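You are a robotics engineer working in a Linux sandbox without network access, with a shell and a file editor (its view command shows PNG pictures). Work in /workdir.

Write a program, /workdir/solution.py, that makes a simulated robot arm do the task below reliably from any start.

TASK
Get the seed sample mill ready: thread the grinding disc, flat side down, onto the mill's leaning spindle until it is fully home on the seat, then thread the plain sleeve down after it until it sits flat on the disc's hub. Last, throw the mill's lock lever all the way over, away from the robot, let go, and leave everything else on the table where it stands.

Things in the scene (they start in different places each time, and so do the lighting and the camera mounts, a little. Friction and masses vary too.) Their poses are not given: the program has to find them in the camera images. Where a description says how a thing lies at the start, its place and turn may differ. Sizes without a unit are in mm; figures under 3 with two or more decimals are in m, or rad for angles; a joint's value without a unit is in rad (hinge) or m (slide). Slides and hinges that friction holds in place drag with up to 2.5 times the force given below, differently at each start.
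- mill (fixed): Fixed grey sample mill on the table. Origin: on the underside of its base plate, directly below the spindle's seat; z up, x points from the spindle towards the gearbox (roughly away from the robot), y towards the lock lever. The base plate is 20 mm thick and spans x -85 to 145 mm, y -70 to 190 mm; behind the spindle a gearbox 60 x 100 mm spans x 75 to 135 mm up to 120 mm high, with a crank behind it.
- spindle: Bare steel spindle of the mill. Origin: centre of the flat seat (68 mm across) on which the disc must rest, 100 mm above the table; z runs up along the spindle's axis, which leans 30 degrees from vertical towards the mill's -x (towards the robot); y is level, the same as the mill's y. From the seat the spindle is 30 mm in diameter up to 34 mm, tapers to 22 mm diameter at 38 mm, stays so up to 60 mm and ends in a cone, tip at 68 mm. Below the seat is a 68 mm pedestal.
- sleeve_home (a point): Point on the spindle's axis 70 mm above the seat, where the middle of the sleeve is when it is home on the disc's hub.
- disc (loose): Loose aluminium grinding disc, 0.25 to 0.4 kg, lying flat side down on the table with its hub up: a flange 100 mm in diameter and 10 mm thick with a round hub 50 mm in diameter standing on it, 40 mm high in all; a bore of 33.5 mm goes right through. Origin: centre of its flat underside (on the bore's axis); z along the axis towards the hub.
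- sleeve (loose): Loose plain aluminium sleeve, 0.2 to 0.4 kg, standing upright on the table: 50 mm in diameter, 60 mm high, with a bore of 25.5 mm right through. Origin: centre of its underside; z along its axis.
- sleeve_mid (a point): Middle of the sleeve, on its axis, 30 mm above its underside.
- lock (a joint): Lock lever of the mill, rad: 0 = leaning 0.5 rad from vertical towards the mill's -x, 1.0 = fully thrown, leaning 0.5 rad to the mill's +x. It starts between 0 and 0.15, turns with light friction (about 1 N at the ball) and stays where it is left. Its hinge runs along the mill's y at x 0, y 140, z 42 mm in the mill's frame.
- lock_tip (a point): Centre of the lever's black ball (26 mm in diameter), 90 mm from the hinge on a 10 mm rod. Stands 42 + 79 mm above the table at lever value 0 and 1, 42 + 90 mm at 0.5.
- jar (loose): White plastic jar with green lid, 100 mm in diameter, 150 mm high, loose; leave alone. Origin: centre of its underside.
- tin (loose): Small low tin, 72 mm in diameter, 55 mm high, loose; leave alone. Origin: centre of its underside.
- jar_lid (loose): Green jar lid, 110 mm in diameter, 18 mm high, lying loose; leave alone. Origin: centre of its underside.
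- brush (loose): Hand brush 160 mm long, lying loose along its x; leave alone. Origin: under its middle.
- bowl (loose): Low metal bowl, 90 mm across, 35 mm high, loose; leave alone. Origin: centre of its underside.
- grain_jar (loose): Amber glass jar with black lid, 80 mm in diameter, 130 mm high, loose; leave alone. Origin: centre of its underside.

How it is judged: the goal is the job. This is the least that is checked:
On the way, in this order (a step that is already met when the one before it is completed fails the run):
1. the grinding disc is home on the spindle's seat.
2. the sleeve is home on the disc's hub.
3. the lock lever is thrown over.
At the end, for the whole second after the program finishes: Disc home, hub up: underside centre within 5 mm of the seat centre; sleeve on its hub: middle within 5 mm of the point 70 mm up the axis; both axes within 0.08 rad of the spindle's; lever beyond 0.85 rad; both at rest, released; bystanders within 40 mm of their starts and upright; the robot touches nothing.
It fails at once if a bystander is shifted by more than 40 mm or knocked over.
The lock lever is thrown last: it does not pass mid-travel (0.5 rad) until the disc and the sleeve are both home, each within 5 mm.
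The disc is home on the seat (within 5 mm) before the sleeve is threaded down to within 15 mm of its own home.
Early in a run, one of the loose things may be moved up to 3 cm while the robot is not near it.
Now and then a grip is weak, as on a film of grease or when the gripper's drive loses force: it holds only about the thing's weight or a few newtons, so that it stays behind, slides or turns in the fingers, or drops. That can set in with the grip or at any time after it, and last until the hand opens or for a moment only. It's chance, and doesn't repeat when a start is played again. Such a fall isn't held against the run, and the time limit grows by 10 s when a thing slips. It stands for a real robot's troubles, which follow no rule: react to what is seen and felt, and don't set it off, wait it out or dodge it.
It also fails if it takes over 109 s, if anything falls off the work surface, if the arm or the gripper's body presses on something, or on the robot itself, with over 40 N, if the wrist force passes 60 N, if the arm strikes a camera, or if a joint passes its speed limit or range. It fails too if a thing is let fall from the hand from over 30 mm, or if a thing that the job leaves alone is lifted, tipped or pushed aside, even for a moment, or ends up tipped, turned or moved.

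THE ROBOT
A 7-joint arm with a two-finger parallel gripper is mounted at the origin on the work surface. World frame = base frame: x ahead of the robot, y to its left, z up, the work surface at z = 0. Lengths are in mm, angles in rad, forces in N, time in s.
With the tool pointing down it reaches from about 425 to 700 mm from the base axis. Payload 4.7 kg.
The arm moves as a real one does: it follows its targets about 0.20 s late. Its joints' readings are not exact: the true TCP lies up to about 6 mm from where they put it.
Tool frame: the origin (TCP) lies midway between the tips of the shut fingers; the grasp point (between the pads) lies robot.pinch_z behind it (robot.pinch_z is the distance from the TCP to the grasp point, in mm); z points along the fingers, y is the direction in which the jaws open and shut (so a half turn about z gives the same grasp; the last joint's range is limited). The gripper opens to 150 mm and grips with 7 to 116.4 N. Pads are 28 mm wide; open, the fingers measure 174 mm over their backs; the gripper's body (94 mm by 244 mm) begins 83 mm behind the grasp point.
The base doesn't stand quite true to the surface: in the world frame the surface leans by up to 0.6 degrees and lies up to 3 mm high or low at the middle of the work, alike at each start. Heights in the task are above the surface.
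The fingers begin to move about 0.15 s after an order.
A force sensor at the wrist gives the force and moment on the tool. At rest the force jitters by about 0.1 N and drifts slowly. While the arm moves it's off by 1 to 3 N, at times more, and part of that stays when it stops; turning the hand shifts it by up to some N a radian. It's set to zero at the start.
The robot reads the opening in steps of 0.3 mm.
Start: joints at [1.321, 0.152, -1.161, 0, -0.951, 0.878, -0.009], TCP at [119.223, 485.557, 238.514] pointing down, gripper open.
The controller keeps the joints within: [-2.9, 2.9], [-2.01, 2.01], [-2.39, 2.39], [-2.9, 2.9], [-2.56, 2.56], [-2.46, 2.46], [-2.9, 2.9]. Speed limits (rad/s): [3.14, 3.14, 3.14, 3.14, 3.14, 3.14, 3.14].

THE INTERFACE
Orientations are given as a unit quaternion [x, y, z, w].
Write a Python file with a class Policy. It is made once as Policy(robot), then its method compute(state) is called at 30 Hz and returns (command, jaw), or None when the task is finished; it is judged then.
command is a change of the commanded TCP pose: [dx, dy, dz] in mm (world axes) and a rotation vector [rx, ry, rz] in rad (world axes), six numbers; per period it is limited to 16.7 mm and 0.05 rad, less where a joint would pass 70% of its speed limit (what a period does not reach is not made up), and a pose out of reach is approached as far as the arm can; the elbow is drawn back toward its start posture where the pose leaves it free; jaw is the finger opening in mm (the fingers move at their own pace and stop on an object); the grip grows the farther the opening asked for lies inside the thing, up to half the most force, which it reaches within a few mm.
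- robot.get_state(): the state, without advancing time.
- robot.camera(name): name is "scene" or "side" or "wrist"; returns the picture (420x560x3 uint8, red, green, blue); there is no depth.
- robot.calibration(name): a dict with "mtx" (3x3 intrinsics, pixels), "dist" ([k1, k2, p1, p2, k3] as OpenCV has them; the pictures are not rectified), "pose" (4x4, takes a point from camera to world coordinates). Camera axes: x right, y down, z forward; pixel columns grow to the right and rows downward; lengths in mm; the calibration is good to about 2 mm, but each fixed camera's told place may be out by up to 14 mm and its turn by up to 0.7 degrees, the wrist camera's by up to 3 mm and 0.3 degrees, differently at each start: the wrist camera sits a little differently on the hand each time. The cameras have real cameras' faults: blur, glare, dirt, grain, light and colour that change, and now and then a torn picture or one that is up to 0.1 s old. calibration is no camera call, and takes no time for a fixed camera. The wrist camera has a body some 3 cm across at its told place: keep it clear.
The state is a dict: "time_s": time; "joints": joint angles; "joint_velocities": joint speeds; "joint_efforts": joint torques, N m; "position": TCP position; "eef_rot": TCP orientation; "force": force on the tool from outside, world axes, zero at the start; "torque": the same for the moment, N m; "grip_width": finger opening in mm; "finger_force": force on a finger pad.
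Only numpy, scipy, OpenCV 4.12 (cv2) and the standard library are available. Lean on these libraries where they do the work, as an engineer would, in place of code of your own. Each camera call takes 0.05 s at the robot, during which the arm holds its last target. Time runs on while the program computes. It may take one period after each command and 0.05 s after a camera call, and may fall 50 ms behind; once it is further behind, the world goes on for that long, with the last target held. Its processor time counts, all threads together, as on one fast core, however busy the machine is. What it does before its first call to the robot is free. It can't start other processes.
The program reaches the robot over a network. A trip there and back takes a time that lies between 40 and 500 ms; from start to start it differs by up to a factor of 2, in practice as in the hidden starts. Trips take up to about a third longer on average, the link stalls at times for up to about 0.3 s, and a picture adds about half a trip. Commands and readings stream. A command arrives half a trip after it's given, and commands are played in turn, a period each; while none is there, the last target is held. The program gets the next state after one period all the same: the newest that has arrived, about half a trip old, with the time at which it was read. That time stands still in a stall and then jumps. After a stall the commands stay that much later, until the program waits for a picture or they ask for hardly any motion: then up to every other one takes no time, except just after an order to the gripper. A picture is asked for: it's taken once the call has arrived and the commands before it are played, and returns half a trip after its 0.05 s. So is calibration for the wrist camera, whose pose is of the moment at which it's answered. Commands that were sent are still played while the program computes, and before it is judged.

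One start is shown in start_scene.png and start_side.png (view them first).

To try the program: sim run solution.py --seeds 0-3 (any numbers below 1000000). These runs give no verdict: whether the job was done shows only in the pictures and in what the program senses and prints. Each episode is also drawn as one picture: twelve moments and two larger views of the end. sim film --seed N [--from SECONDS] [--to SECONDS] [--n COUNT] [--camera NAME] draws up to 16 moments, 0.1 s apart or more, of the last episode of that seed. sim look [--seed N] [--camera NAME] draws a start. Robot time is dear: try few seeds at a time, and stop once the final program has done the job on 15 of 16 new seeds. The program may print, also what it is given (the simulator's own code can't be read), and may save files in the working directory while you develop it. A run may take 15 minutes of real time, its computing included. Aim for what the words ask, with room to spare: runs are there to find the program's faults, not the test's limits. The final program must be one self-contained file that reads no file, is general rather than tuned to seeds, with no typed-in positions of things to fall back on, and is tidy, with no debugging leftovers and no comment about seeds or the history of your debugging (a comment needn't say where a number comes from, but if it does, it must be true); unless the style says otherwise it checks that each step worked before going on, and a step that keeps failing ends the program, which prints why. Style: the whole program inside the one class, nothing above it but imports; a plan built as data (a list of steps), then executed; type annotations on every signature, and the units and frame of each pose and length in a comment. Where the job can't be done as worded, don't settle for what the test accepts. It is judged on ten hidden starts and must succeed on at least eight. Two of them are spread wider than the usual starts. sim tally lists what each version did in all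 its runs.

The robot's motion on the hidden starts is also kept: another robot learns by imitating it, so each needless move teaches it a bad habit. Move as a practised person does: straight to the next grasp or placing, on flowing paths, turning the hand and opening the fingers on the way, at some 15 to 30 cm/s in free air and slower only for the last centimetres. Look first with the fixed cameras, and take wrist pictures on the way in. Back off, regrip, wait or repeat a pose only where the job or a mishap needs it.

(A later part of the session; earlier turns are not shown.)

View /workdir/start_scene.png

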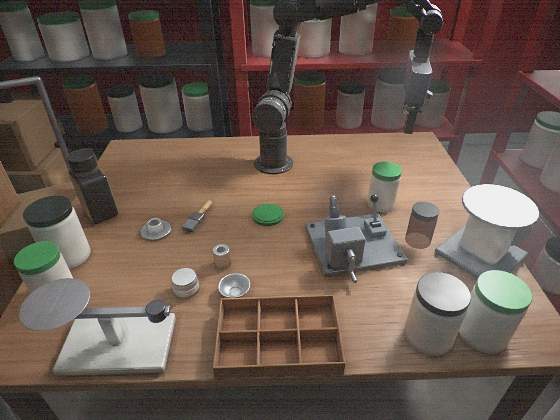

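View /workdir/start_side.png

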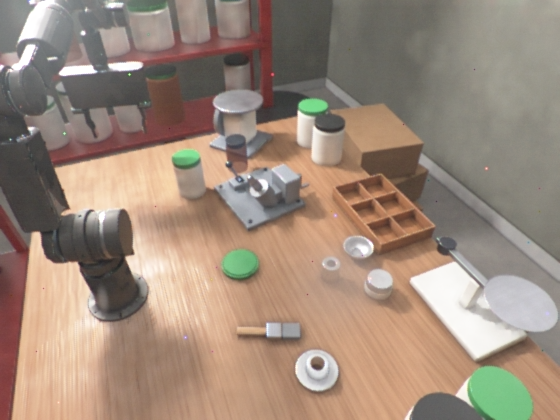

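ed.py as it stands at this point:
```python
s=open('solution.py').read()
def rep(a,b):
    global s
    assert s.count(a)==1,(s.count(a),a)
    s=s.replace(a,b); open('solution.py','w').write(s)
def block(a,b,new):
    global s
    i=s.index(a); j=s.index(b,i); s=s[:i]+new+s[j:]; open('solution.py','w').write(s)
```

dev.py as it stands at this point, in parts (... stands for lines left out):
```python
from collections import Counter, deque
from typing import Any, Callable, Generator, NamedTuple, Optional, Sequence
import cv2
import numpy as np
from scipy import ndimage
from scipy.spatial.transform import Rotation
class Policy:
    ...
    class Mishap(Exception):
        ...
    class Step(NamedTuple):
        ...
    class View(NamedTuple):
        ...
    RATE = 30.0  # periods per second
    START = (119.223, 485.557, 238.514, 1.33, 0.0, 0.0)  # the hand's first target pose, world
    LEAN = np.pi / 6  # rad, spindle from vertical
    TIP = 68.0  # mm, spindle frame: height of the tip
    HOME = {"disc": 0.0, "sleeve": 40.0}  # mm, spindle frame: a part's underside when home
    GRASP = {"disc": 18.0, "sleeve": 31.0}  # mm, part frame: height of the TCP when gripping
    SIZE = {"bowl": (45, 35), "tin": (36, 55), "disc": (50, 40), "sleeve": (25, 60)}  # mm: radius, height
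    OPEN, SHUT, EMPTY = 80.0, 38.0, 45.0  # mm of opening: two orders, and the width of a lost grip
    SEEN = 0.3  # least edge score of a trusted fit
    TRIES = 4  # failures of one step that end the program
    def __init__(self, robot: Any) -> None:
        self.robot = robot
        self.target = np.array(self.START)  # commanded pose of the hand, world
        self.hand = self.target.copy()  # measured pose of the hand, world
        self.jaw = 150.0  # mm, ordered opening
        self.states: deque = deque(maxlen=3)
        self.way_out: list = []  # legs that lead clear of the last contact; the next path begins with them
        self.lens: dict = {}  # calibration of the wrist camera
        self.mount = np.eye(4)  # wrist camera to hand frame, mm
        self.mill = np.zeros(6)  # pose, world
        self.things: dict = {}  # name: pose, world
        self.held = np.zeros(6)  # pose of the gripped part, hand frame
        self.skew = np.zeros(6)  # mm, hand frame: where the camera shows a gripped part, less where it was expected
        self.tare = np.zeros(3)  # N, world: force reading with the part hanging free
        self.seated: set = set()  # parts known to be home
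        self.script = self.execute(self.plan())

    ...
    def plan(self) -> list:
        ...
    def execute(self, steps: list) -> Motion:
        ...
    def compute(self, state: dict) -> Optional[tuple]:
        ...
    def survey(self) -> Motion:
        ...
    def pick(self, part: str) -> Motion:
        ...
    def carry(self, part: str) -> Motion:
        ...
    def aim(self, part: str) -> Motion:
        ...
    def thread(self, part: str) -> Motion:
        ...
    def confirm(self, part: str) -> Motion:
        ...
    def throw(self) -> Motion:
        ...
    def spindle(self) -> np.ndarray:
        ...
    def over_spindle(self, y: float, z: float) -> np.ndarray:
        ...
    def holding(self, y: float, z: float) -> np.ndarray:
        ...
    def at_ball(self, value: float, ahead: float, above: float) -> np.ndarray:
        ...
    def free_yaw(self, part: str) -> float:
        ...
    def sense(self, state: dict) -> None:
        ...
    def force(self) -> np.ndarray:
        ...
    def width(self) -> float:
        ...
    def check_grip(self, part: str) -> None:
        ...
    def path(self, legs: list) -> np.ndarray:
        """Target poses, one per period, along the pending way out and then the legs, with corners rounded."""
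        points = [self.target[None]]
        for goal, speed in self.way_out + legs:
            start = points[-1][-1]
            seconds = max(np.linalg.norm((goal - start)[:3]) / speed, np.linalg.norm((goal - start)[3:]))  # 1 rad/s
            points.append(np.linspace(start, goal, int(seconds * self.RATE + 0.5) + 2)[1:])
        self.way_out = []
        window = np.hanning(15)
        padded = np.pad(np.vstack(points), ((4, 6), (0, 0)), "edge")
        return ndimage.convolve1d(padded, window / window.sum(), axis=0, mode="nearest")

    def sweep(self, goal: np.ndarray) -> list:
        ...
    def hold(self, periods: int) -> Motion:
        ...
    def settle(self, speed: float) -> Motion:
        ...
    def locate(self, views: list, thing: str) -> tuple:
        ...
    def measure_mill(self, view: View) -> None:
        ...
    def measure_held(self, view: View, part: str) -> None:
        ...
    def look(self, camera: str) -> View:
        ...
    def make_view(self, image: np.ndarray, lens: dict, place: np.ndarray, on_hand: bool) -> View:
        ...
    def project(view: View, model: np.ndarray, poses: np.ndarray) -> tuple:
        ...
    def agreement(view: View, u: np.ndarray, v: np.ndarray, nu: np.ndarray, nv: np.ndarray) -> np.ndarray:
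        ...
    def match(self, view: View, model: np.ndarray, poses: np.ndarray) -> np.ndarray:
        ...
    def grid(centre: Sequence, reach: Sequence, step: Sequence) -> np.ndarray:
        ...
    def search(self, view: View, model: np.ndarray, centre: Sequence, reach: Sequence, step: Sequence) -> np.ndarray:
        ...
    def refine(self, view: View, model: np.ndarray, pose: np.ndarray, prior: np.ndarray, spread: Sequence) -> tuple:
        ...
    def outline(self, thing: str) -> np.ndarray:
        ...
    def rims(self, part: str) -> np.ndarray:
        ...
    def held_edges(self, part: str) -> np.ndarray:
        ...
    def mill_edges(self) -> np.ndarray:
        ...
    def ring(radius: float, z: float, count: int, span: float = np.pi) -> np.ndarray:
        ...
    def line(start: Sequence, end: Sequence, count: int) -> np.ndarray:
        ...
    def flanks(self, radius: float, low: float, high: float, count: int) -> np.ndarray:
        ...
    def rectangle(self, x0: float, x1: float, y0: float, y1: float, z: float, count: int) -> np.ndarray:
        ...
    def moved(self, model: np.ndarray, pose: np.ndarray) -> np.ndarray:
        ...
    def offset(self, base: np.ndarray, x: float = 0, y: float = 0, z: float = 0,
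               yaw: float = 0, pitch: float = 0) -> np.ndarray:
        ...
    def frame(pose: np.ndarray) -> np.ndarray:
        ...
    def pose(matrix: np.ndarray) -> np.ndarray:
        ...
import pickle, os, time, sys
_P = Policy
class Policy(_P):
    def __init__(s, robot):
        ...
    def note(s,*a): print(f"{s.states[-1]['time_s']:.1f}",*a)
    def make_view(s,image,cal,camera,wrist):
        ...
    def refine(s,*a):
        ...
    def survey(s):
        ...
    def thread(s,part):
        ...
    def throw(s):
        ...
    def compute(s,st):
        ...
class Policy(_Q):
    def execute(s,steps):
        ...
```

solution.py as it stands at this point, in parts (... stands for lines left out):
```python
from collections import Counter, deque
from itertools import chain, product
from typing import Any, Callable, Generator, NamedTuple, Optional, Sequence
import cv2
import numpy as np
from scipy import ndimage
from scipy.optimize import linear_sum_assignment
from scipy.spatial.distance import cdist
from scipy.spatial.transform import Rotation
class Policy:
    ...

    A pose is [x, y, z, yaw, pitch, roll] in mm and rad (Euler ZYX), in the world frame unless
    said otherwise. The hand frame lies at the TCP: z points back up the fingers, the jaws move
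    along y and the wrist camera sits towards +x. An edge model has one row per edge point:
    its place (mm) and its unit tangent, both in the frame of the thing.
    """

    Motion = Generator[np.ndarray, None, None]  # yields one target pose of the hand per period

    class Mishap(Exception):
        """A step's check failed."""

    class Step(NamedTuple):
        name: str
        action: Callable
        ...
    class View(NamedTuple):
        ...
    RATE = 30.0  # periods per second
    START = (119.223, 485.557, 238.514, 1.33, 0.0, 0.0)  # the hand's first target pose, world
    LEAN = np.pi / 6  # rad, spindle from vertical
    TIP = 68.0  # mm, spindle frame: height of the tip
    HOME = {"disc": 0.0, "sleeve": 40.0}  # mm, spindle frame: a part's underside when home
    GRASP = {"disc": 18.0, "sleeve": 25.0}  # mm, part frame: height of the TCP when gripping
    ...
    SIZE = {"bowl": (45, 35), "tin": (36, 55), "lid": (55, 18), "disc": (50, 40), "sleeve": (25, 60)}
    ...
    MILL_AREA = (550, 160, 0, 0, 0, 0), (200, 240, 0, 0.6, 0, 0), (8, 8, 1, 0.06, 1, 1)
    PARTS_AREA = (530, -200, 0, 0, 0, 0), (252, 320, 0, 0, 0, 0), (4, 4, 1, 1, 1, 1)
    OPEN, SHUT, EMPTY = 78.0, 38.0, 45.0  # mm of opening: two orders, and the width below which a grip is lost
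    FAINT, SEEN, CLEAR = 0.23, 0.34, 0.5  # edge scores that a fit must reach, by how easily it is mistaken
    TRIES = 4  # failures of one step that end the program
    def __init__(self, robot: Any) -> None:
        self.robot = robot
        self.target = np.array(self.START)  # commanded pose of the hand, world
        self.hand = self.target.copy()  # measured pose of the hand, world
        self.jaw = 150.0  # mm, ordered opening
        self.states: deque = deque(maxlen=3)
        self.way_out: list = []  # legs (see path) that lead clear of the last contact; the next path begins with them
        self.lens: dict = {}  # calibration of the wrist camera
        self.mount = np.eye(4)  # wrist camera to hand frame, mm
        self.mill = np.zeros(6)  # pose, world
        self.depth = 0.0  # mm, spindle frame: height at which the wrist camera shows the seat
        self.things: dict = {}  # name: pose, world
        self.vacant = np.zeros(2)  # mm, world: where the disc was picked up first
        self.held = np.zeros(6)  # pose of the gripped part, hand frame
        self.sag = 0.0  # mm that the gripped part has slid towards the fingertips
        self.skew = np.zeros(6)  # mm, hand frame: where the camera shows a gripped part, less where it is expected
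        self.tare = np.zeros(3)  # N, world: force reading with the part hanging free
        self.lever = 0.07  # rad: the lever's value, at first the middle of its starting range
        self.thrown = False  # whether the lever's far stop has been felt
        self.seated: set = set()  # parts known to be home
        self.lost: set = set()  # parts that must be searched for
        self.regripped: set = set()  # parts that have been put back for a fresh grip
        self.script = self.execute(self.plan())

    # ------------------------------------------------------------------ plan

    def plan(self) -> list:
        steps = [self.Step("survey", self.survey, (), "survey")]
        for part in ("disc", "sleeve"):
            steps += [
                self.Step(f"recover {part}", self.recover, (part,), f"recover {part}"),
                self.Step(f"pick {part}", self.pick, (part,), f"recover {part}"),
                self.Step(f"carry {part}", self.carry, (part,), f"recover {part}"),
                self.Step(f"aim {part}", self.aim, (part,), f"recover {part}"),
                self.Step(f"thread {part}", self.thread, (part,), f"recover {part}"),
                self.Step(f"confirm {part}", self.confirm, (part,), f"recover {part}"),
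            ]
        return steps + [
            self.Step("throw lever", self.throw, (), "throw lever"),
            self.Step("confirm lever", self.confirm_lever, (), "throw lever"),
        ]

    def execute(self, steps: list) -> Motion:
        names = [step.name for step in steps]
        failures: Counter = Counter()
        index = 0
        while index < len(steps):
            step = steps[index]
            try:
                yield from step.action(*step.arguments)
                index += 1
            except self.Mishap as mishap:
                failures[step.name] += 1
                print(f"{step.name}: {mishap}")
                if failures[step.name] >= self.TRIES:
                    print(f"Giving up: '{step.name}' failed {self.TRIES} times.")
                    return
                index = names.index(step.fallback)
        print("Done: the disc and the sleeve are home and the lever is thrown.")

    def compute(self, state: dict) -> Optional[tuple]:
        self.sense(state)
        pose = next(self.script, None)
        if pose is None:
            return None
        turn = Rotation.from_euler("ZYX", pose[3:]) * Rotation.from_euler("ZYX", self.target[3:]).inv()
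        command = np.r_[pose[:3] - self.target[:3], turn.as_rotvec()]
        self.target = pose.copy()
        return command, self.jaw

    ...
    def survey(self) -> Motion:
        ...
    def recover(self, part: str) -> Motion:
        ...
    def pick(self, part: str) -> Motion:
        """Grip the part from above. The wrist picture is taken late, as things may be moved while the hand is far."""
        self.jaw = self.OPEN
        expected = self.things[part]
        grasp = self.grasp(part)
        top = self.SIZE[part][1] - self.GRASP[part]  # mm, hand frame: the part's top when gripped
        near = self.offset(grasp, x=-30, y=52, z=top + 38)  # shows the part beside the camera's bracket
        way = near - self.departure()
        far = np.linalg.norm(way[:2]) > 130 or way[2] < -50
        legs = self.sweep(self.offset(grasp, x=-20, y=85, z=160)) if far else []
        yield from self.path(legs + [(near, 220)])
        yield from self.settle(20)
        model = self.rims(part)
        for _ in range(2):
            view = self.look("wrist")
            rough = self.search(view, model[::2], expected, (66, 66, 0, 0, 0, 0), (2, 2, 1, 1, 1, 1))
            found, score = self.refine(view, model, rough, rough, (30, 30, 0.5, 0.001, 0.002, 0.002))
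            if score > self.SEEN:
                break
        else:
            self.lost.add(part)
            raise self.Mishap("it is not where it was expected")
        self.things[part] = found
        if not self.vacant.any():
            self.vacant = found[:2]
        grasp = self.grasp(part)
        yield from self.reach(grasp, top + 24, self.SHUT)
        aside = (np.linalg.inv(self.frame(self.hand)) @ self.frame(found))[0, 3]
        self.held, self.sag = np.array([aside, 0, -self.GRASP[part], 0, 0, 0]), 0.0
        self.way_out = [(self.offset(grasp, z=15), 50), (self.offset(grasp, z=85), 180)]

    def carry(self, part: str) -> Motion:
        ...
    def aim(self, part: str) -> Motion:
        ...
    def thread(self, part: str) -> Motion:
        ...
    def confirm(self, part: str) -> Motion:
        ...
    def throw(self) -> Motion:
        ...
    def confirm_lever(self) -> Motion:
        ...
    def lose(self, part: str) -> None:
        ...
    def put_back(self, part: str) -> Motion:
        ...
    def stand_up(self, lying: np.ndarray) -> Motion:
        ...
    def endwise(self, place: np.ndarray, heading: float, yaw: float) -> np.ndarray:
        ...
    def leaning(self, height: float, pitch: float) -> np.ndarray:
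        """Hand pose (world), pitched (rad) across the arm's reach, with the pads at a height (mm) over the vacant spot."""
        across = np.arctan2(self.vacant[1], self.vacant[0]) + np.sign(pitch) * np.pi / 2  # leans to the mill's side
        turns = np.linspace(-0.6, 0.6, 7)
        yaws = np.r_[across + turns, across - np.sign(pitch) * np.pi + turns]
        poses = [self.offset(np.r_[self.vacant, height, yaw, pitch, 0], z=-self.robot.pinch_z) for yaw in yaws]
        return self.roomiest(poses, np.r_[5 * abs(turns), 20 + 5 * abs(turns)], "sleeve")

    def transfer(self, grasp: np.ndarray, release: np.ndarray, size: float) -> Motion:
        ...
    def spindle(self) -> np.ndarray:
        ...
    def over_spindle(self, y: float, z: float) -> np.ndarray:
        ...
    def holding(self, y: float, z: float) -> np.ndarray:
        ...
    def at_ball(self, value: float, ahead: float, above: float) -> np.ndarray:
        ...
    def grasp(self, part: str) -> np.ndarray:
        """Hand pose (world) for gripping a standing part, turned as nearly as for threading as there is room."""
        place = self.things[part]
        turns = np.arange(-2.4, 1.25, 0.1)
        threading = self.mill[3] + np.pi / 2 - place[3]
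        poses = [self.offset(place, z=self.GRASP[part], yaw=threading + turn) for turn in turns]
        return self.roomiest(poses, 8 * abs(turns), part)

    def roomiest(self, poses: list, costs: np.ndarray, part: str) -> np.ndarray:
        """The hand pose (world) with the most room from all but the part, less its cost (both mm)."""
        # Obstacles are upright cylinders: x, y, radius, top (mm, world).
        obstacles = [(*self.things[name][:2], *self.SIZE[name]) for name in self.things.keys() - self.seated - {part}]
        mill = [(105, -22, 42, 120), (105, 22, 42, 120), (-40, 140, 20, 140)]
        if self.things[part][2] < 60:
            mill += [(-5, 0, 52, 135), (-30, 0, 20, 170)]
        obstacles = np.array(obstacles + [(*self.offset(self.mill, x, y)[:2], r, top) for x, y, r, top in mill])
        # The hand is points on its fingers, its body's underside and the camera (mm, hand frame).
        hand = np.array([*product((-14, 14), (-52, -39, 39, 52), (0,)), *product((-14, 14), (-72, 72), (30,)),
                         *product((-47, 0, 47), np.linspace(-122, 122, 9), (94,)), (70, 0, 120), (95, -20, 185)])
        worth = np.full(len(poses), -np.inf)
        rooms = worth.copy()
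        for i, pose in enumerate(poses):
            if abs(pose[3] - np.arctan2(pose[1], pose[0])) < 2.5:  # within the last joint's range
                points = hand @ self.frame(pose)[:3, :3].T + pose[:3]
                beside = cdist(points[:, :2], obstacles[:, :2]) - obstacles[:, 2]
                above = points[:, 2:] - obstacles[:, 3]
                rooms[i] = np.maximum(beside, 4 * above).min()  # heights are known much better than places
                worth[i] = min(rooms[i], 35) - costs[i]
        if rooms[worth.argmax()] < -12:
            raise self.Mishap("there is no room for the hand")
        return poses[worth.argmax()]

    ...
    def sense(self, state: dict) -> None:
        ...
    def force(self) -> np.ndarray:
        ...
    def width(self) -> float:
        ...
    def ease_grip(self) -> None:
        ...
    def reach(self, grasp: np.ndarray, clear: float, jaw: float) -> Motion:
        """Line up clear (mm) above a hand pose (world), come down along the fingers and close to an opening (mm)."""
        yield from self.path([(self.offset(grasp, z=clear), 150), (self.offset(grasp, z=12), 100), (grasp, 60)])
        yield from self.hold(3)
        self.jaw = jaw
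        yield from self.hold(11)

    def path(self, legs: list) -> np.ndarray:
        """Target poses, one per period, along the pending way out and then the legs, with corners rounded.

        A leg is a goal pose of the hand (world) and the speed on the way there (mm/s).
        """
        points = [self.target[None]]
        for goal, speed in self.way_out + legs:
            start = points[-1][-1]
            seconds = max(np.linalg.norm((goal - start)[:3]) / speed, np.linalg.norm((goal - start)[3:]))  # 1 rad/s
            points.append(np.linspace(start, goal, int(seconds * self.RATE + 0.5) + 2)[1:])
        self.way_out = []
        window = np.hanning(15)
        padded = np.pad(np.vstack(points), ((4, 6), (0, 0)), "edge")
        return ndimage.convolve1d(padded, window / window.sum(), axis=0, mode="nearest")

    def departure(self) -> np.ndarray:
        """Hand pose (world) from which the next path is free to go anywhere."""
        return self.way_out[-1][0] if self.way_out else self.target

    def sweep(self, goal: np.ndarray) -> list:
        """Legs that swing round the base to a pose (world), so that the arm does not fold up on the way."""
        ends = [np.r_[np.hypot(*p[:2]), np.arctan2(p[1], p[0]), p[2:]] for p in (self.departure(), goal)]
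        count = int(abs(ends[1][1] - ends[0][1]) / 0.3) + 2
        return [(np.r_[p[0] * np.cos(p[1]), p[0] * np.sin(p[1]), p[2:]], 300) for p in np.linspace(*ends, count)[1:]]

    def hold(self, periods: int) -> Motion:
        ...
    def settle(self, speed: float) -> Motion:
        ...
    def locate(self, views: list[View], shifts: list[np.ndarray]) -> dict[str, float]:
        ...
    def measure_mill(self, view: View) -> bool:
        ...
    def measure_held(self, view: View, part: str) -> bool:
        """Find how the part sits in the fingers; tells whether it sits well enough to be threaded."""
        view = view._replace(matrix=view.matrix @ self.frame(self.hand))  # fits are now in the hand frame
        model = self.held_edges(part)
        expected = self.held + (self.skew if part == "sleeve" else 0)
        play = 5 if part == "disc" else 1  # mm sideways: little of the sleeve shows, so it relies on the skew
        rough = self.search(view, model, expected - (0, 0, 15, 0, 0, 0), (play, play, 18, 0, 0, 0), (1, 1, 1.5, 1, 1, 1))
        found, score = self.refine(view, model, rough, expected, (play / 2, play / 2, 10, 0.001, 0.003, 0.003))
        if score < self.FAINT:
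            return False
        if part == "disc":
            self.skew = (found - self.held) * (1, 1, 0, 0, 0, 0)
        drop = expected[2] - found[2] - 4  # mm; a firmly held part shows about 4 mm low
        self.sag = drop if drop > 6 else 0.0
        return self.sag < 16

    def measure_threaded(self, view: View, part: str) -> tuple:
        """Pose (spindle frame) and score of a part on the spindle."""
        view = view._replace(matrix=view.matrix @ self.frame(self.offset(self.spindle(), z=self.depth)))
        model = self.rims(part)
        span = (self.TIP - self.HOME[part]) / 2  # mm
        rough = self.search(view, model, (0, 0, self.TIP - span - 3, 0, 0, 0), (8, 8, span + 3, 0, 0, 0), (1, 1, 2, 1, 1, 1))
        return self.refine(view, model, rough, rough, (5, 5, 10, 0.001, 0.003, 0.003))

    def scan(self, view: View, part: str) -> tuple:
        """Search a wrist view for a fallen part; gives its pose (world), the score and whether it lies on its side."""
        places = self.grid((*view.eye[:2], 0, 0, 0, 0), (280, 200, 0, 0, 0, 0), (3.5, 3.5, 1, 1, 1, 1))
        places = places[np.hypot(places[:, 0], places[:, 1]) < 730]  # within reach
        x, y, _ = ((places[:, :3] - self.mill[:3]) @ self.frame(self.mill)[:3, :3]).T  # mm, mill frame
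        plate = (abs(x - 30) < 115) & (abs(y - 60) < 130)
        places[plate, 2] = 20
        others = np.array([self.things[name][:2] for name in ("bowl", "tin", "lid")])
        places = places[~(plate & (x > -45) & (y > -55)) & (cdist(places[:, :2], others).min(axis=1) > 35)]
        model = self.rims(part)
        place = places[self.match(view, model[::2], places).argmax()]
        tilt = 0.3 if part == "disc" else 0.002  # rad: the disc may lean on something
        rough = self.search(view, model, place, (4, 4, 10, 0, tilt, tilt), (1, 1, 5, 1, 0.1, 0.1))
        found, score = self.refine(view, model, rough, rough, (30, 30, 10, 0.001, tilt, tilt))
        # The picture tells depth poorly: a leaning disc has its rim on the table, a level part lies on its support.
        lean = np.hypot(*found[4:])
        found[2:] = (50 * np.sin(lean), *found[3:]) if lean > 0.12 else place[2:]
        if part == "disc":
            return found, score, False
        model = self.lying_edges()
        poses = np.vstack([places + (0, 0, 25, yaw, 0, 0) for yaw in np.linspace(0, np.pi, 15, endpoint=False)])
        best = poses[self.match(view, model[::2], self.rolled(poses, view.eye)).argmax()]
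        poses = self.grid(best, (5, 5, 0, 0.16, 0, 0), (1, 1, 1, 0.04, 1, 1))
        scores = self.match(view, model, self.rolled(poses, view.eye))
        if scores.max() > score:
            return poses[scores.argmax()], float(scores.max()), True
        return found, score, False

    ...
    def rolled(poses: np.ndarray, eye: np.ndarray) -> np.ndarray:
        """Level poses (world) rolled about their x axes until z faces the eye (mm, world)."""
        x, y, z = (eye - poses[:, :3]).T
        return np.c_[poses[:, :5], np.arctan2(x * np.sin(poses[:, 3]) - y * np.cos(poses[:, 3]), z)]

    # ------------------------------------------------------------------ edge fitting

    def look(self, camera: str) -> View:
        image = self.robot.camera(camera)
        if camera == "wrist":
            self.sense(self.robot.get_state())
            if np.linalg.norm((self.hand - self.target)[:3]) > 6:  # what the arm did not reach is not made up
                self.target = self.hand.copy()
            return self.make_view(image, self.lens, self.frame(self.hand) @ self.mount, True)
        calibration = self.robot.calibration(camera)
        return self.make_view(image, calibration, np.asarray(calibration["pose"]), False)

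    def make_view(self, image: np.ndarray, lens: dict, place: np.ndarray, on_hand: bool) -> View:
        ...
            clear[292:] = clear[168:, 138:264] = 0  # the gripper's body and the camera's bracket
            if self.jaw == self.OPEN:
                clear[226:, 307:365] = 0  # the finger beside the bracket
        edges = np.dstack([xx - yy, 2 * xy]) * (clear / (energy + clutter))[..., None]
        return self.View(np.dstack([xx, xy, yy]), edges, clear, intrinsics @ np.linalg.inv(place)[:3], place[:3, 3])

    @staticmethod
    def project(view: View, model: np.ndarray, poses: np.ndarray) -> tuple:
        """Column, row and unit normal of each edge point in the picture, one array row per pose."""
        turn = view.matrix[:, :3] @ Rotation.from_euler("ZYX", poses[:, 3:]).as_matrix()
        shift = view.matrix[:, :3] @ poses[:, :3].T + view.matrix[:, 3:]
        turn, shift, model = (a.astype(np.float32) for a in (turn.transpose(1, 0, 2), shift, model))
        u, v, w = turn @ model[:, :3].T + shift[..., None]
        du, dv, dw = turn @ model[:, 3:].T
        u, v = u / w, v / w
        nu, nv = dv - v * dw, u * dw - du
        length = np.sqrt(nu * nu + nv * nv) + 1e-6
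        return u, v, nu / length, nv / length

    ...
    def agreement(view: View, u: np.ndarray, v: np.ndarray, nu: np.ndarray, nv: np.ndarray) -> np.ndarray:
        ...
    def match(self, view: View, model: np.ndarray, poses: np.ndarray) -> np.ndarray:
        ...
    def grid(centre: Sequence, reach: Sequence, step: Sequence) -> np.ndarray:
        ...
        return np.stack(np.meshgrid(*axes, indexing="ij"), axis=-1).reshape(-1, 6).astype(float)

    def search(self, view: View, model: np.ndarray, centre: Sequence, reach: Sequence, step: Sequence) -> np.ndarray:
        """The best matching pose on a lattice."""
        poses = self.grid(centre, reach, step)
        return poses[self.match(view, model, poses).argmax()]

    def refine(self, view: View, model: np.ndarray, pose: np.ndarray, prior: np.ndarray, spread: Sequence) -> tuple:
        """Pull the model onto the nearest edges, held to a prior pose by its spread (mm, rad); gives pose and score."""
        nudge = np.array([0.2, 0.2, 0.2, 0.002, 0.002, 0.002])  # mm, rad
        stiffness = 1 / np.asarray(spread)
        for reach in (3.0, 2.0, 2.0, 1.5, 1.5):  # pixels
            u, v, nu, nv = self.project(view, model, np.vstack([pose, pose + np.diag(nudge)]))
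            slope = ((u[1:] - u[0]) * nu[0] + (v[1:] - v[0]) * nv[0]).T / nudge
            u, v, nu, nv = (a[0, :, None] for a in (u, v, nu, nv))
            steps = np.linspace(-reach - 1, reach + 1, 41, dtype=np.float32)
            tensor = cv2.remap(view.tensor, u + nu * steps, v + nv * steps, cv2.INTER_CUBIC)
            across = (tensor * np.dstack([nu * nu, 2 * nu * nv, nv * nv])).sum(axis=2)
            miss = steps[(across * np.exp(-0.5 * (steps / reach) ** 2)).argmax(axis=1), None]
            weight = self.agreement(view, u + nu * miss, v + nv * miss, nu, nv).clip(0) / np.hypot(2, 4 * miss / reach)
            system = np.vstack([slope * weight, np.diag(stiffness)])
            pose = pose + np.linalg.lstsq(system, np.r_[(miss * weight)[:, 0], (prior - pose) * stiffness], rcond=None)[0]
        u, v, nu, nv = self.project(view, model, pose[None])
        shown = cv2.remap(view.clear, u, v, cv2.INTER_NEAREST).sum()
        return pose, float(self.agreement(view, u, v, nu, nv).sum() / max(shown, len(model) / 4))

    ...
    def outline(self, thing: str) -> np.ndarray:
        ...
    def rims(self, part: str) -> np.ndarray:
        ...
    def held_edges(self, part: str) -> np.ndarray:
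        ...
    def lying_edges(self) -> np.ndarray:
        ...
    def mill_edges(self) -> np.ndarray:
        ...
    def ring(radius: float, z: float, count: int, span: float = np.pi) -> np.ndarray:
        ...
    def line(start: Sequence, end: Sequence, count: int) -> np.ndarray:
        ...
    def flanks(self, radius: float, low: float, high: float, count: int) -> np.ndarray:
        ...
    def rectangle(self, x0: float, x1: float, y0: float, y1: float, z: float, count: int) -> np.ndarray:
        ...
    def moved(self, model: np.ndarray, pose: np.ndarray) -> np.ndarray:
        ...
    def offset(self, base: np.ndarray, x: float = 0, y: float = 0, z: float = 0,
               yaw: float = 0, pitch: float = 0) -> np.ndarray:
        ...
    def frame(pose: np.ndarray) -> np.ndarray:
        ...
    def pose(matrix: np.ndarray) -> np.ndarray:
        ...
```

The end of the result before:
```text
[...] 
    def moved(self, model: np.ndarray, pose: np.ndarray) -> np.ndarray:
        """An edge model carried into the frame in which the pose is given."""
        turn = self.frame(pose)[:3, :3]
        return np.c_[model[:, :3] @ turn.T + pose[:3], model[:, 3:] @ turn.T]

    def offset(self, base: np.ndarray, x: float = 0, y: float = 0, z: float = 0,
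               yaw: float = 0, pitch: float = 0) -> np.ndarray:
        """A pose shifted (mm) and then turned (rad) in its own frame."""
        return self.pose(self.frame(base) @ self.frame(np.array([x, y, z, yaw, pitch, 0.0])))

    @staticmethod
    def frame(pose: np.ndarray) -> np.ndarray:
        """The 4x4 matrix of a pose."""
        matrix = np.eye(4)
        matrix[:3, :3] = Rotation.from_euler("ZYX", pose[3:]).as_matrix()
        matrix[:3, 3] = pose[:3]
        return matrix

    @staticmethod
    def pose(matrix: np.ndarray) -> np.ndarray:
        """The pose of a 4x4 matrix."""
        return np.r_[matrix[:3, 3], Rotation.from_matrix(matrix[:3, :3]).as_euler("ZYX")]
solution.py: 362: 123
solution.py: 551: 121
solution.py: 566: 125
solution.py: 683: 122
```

```bash
cd /workdir; python3 - <<'E'
from ed import *
rep('''        turn = Rotation.from_euler("ZYX", pose[3:]) * Rot''','''        stride = np.linalg.norm((pose - self.target)[:3])  # mm, kept below what one period can carry out
        pose = self.target + (pose - self.target) * self.STRIDE / max(stride, self.STRIDE)
        turn = Rotation.from_euler("ZYX", pose[3:]) * Rot''')
rep("self.target = pose.copy()\n        return command","self.target = pose\n        return command")
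rep('''    START = (''','''    STRIDE = 12.0  # mm: the longest move of one period
    START = (''')
rep('''        rough = self.search(view, model, expected - (0, 0, 15, 0, 0, 0), (play, play, 18, 0, 0, 0), (1, 1, 1.5, 1, 1, 1))
''','''        halfway = expected - (0, 0, 15, 0, 0, 0)  # slid half out of the fingers
        rough = self.search(view, model, halfway, (play, play, 18, 0, 0, 0), (1, 1, 1.5, 1, 1, 1))
''')
block("        span = (self.TIP","        return self.refine",'''        span = (self.TIP - self.HOME[part]) / 2 + 3  # mm
        rough = self.search(view, model, (0, 0, self.TIP - span, 0, 0, 0), (8, 8, span, 0, 0, 0), (1, 1, 2, 1, 1, 1))
''')
rep('''            pose = pose + np.linalg.lstsq(system, np.r_[(miss * weight)[:, 0], (prior - pose) * stiffness], rcond=None)[0]''',
'''            wanted = np.r_[(miss * weight)[:, 0], (prior - pose) * stiffness]
            pose = pose + np.linalg.lstsq(system, wanted, rcond=None)[0]''')
rep('"""Hand pose (world), pitched (rad) across the arm\'s reach, with the pads at a height (mm) over the vacant spot."""','"""Hand pose (world), pitched (rad) across the reach, with the pads a height (mm) over the vacant spot."""')
rep("def plan(self) -> list:","def plan(self) -> list[Step]:")
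rep("steps: list) ->","steps: list[Step]) ->")
rep("Optional[tuple]:","Optional[tuple[np.ndarray, float]]:")
rep("    Motion = Generator[np.ndarray, None, None]  # yields one target pose of the hand per period\n","    Motion = Generator[np.ndarray, None, None]  # yields one target pose of the hand (world) per period\n    Leg = tuple[np.ndarray, float]  # a goal pose of the hand (world) and the speed on the way there (mm/s)\n")
rep('''with corners rounded.

        A leg is a goal pose of the hand (world) and the speed on the way there (mm/s).
        """''','''with corners rounded."""''')
rep("legs: list) ->","legs: list[Leg]) ->")
rep("goal: np.ndarray) -> list:","goal: np.ndarray) -> list[Leg]:")
rep("poses: list, costs","poses: list[np.ndarray], costs")
rep("# legs (see path) that","# legs that")
rep("def measure_threaded(self, view: View, part: str) -> tuple:","def measure_threaded(self, view: View, part: str) -> tuple[np.ndarray, float]:")
rep("def scan(self, view: View, part: str) -> tuple:","def scan(self, view: View, part: str) -> tuple[np.ndarray, float, bool]:")
rep("poses: np.ndarray) -> tuple:","poses: np.ndarray) -> tuple[np.ndarray, ...]:")
rep("prior: np.ndarray, spread: Sequence) -> tuple:","prior: np.ndarray,\n               spread: Sequence) -> tuple[np.ndarray, float]:")
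rep('''    def execute(self, steps: list[Step]) -> Motion:
''','''    def execute(self, steps: list[Step]) -> Motion:
        """Run the steps in order; after a mishap resume from the step's fallback, until one keeps failing."""
''')
rep('''    def look(self, camera: str) -> View:
''','''    def look(self, camera: str) -> View:
        """Take a picture; for the wrist camera the hand must be at rest."""
''')
rep('''shows the part beside the camera's bracket''','''world; the part shows beside the camera's bracket''')
E
sed -n 288,520p solution.py; awk 'length>120{print FILENAME": "FNR": "length}' solution.py
```

```text
        opening = 62.0  # mm
        slack = opening / 2 - 13  # mm between a pad and the ball when the ball is midway
        along, across = self.frame(self.mill)[:3, :2].T
        legs = [(self.at_ball(self.lever, 0, 65), 250), (self.at_ball(self.lever, 0, 0), 130)]
        legs += [(self.at_ball(value, slack, 0), 110) for value in np.linspace(self.lever, 0.98, 6)]
        for pose in self.path(legs):
            if (pose - self.mill)[:3] @ across > 50:  # clear of the sleeve
                self.jaw = opening
            yield pose
        stop = self.at_ball(1.0, slack, 0)
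        for _ in range(60):
            step = np.clip(11 - (self.target - stop)[:3] @ along, 0, 10 / self.RATE)  # mm
            yield self.target + np.r_[step * along, 0, 0, 0]
            self.thrown = self.force() @ along < -5 and (self.hand - stop)[:3] @ along > -5
            if self.thrown:
                break
        self.lever = 1.0
        yield from self.path([(self.at_ball(1.0, 4, 8), 100), (self.at_ball(1.0, 0, 65), 200)])

    def confirm_lever(self) -> Motion:
        """If the lever's stop was not felt, look where the ball is."""
        if self.thrown:
            return
        yield from self.path([(self.offset(self.mill, 0, 75, 235, yaw=np.pi / 2), 200)])
        yield from self.settle(15)
        values = np.linspace(0, 1, 51)
        slack = self.grid(np.zeros(6), (3, 5, 0, 0, 0, 0), np.ones(6))  # mm
        poses = np.vstack([self.offset(self.at_ball(value, 0, 0), z=self.robot.pinch_z) + slack for value in values])
        scores = self.match(self.look("wrist"), self.ring(13, 0, 32), poses).reshape(len(values), -1).max(axis=1)
        if scores.max() < self.CLEAR:
            raise self.Mishap("its ball is not to be seen")
        self.lever = values[scores.argmax()]
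        if self.lever < 0.9:
            raise self.Mishap(f"it stands at {self.lever:.2f} rad")

    # ------------------------------------------------------------------ mishaps

    def lose(self, part: str) -> None:
        """Note that the part has fallen somewhere below the hand."""
        self.things[part] = np.r_[self.hand[:2], 0, 0, 0, 0]
        self.lost.add(part)

    def put_back(self, part: str) -> Motion:
        """Set the gripped part down where the disc lay, feeling for the table, as the part may hang low."""
        self.things[part] = np.r_[self.vacant, 0, 0, 0, 0]
        self.regripped.add(part)
        down = self.grasp(part)
        yield from self.path([(self.offset(down, z=120), 220), (self.offset(down, z=50), 120),
                              (self.offset(down, z=32), 40)])
        while self.target[2] > down[2] and self.width() > self.EMPTY:
            if self.target[2] < down[2] + 25 and self.jaw == self.SHUT:
                self.ease_grip()
            if self.hand[2] < down[2] + 34 and (self.force() - self.tare)[2] > 6:
                yield np.r_[self.target[:2], self.hand[2], self.target[3:]]
                break
            yield self.offset(self.target, z=-12 / self.RATE)
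        self.jaw = self.OPEN
        yield from self.hold(8)
        self.way_out = [(self.offset(down, z=self.SIZE[part][1] + 10), 120)]

    def stand_up(self, lying: np.ndarray) -> Motion:
        """Stand the sleeve up where the disc lay; lying is the pose of its middle (world), axis along x.

        It has usually rolled against something, so it is first taken by its ends and laid in the
        open. There it is gripped with the hand leaning one way and set down leaning the other.
        """
        side, upright = self.leaning(24, -0.74), self.leaning(37, 0.74)
        ends = self.endwise(lying[:3] + (0, 0, 1), lying[3], self.target[3])
        laid = self.endwise(np.r_[self.vacant, 27], side[3], ends[3])
        yield from self.transfer(ends, laid, 60)
        yield from self.transfer(side, upright, 50)
        self.things["sleeve"] = np.r_[self.vacant, 0, 0, 0, 0]

    def endwise(self, place: np.ndarray, heading: float, yaw: float) -> np.ndarray:
        """Hand pose at a place (mm, world) with the jaws along a heading, turned least from a yaw (rad, world)."""
        yaws = heading + np.pi * np.arange(-1.5, 2)
        return self.roomiest([np.r_[place, turn, 0, 0] for turn in yaws], 3 * abs(yaws - yaw), "sleeve")

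    def leaning(self, height: float, pitch: float) -> np.ndarray:
        """Hand pose (world), pitched (rad) across the reach, with the pads a height (mm) over the vacant spot."""
        across = np.arctan2(self.vacant[1], self.vacant[0]) + np.sign(pitch) * np.pi / 2  # leans to the mill's side
        turns = np.linspace(-0.6, 0.6, 7)
        yaws = np.r_[across + turns, across - np.sign(pitch) * np.pi + turns]
        poses = [self.offset(np.r_[self.vacant, height, yaw, pitch, 0], z=-self.robot.pinch_z) for yaw in yaws]
        return self.roomiest(poses, np.r_[5 * abs(turns), 20 + 5 * abs(turns)], "sleeve")

    def transfer(self, grasp: np.ndarray, release: np.ndarray, size: float) -> Motion:
        """Grip the sleeve across its size (mm) at one hand pose and let go of it at another (both world)."""
        rise = np.array([0, 0, 1.0, 0, 0, 0])
        self.jaw = size + 30
        self.way_out.append((np.r_[self.offset(grasp, z=70)[:2], 170, grasp[3:]], 250))
        yield from self.reach(grasp, 60, size - 12)
        self.things["sleeve"] = np.r_[release[:2], 0, 0, 0, 0]
        travel = 150 if np.linalg.norm((release - grasp)[:2]) > 40 else 70  # mm, height gained on the way
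        legs = [(grasp + 15 * rise, 50), (grasp + travel * rise, 180), (release + travel * rise, 250)]
        for pose in chain(self.path(legs + [(release + 20 * rise, 150), (release, 40)]), self.hold(4)):
            if self.width() < size - 5:
                self.lose("sleeve")
                self.way_out = [(self.target + 60 * rise, 150)]
                raise self.Mishap("it slipped while it was being stood up")
            yield pose
        self.jaw = size + 30
        yield from self.hold(8)
        self.way_out = [(self.offset(release, z=15), 60), (self.offset(release, z=90), 180)]

    # ------------------------------------------------------------------ places of the hand

    def spindle(self) -> np.ndarray:
        """Pose of the spindle, world."""
        return self.offset(self.mill, z=100, pitch=-self.LEAN)

    def over_spindle(self, y: float, z: float) -> np.ndarray:
        """Hand pose (world) with the TCP at y, z (mm, spindle frame) and the jaws in the plane of the lean."""
        return self.offset(self.spindle(), y=y, z=z, yaw=np.pi / 2)

    def holding(self, y: float, z: float) -> np.ndarray:
        """Hand pose (world) that puts the gripped part's underside at y, z (mm, spindle frame)."""
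        return self.pose(self.frame(self.over_spindle(y, z)) @ np.linalg.inv(self.frame(self.held + self.skew)))

    def at_ball(self, value: float, ahead: float, above: float) -> np.ndarray:
        """Hand pose (world) with the pads ahead of and above the ball (mm, mill frame) at a lever value (rad)."""
        x, z = 90 * np.sin(value - 0.5), 42 + 90 * np.cos(value - 0.5)
        return self.offset(self.mill, x + ahead, 140, z - self.robot.pinch_z + above, yaw=np.pi / 2)

    def grasp(self, part: str) -> np.ndarray:
        """Hand pose (world) for gripping a standing part, turned as nearly as for threading as there is room."""
        place = self.things[part]
        turns = np.arange(-2.4, 1.25, 0.1)
        threading = self.mill[3] + np.pi / 2 - place[3]
        poses = [self.offset(place, z=self.GRASP[part], yaw=threading + turn) for turn in turns]
        return self.roomiest(poses, 8 * abs(turns), part)

    def roomiest(self, poses: list[np.ndarray], costs: np.ndarray, part: str) -> np.ndarray:
        """The hand pose (world) with the most room from all but the part, less its cost (both mm)."""
        # Obstacles are upright cylinders: x, y, radius, top (mm, world).
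        obstacles = [(*self.things[name][:2], *self.SIZE[name]) for name in self.things.keys() - self.seated - {part}]
        mill = [(105, -22, 42, 120), (105, 22, 42, 120), (-40, 140, 20, 140)]
        if self.things[part][2] < 60:
            mill += [(-5, 0, 52, 135), (-30, 0, 20, 170)]
        obstacles = np.array(obstacles + [(*self.offset(self.mill, x, y)[:2], r, top) for x, y, r, top in mill])
        # The hand is points on its fingers, its body's underside and the camera (mm, hand frame).
        hand = np.array([*product((-14, 14), (-52, -39, 39, 52), (0,)), *product((-14, 14), (-72, 72), (30,)),
                         *product((-47, 0, 47), np.linspace(-122, 122, 9), (94,)), (70, 0, 120), (95, -20, 185)])
        worth = np.full(len(poses), -np.inf)
        rooms = worth.copy()
        for i, pose in enumerate(poses):
            if abs(pose[3] - np.arctan2(pose[1], pose[0])) < 2.5:  # within the last joint's range
                points = hand @ self.frame(pose)[:3, :3].T + pose[:3]
                beside = cdist(points[:, :2], obstacles[:, :2]) - obstacles[:, 2]
                above = points[:, 2:] - obstacles[:, 3]
                rooms[i] = np.maximum(beside, 4 * above).min()  # heights are known much better than places
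                worth[i] = min(rooms[i], 35) - costs[i]
        if rooms[worth.argmax()] < -12:
            raise self.Mishap("there is no room for the hand")
        return poses[worth.argmax()]

    # ------------------------------------------------------------------ motion and touch

    def sense(self, state: dict) -> None:
        turn = Rotation.from_quat(state["eef_rot"]) * Rotation.from_euler("y", np.pi)
        self.hand = np.r_[state["position"], turn.as_euler("ZYX")]
        self.states.append(state)

    def force(self) -> np.ndarray:
        """Force on the tool (N, world), rid of single spikes."""
        return np.median([state["force"] for state in self.states], axis=0)

    def width(self) -> float:
        """Opening of the fingers, mm."""
        return self.states[-1]["grip_width"]

    def ease_grip(self) -> None:
        """Hold lightly, so that the part slides in the fingers before the stiff arm can press it hard."""
        self.jaw = self.width() + 0.3

    def reach(self, grasp: np.ndarray, clear: float, jaw: float) -> Motion:
        """Line up clear (mm) above a hand pose (world), come down along the fingers and close to an opening (mm)."""
        yield from self.path([(self.offset(grasp, z=clear), 150), (self.offset(grasp, z=12), 100), (grasp, 60)])
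        yield from self.hold(3)
        self.jaw = jaw
        yield from self.hold(11)

    def path(self, legs: list[Leg]) -> np.ndarray:
        """Target poses, one per period, along the pending way out and then the legs, with corners rounded."""
        points = [self.target[None]]
        for goal, speed in self.way_out + legs:
            start = points[-1][-1]
            seconds = max(np.linalg.norm((goal - start)[:3]) / speed, np.linalg.norm((goal - start)[3:]))  # 1 rad/s
            points.append(np.linspace(start, goal, int(seconds * self.RATE + 0.5) + 2)[1:])
        self.way_out = []
        window = np.hanning(15)
        padded = np.pad(np.vstack(points), ((4, 6), (0, 0)), "edge")
        return ndimage.convolve1d(padded, window / window.sum(), axis=0, mode="nearest")

    def departure(self) -> np.ndarray:
        """Hand pose (world) from which the next path is free to go anywhere."""
        return self.way_out[-1][0] if self.way_out else self.target

    def sweep(self, goal: np.ndarray) -> list[Leg]:
        """Legs that swing round the base to a pose (world), so that the arm does not fold up on the way."""
        ends = [np.r_[np.hypot(*p[:2]), np.arctan2(p[1], p[0]), p[2:]] for p in (self.departure(), goal)]
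        count = int(abs(ends[1][1] - ends[0][1]) / 0.3) + 2
        return [(np.r_[p[0] * np.cos(p[1]), p[0] * np.sin(p[1]), p[2:]], 300) for p in np.linspace(*ends, count)[1:]]

    def hold(self, periods: int) -> Motion:
        for _ in range(periods):
            yield self.target

    def settle(self, speed: float) -> Motion:
        """Hold the target until the hand is there and slower than the speed (mm/s), as a sharp picture needs."""
        yield from self.hold(5)
        for _ in range(40):
            first, last = self.states[0], self.states[-1]
            slow = np.linalg.norm(last["position"] - first["position"]) < speed * (last["time_s"] - first["time_s"])
            if slow and np.linalg.norm((self.hand - self.target)[:3]) < 6:
                return
            yield self.target

    # ------------------------------------------------------------------ measuring

    def locate(self, views: list[View], shifts: list[np.ndarray]) -> dict[str, float]:
        """Place the round things and give their scores; each view shows things out by its shift (mm, world)."""
        poses = self.grid(*self.PARTS_AREA)
        scores = np.zeros((len(self.SIZE), len(poses)))
        for view, shift in zip(views, shifts):
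            shown = poses + shift
            shown[:, 3] = np.arctan2(view.eye[1] - shown[:, 1], view.eye[0] - shown[:, 0])
            for row, thing in zip(scores, self.SIZE):
                plane = self.match(view, self.outline(thing), shown).reshape(len(np.unique(poses[:, 0])), -1)
                row += (0.9 * ndimage.maximum_filter(plane, 5) + 0.1 * plane).ravel() / len(views)
        # The things resemble one another, so the likeliest sites are shared out among them, one each.
        unclaimed = scores.max(axis=0)
        sites = []
```

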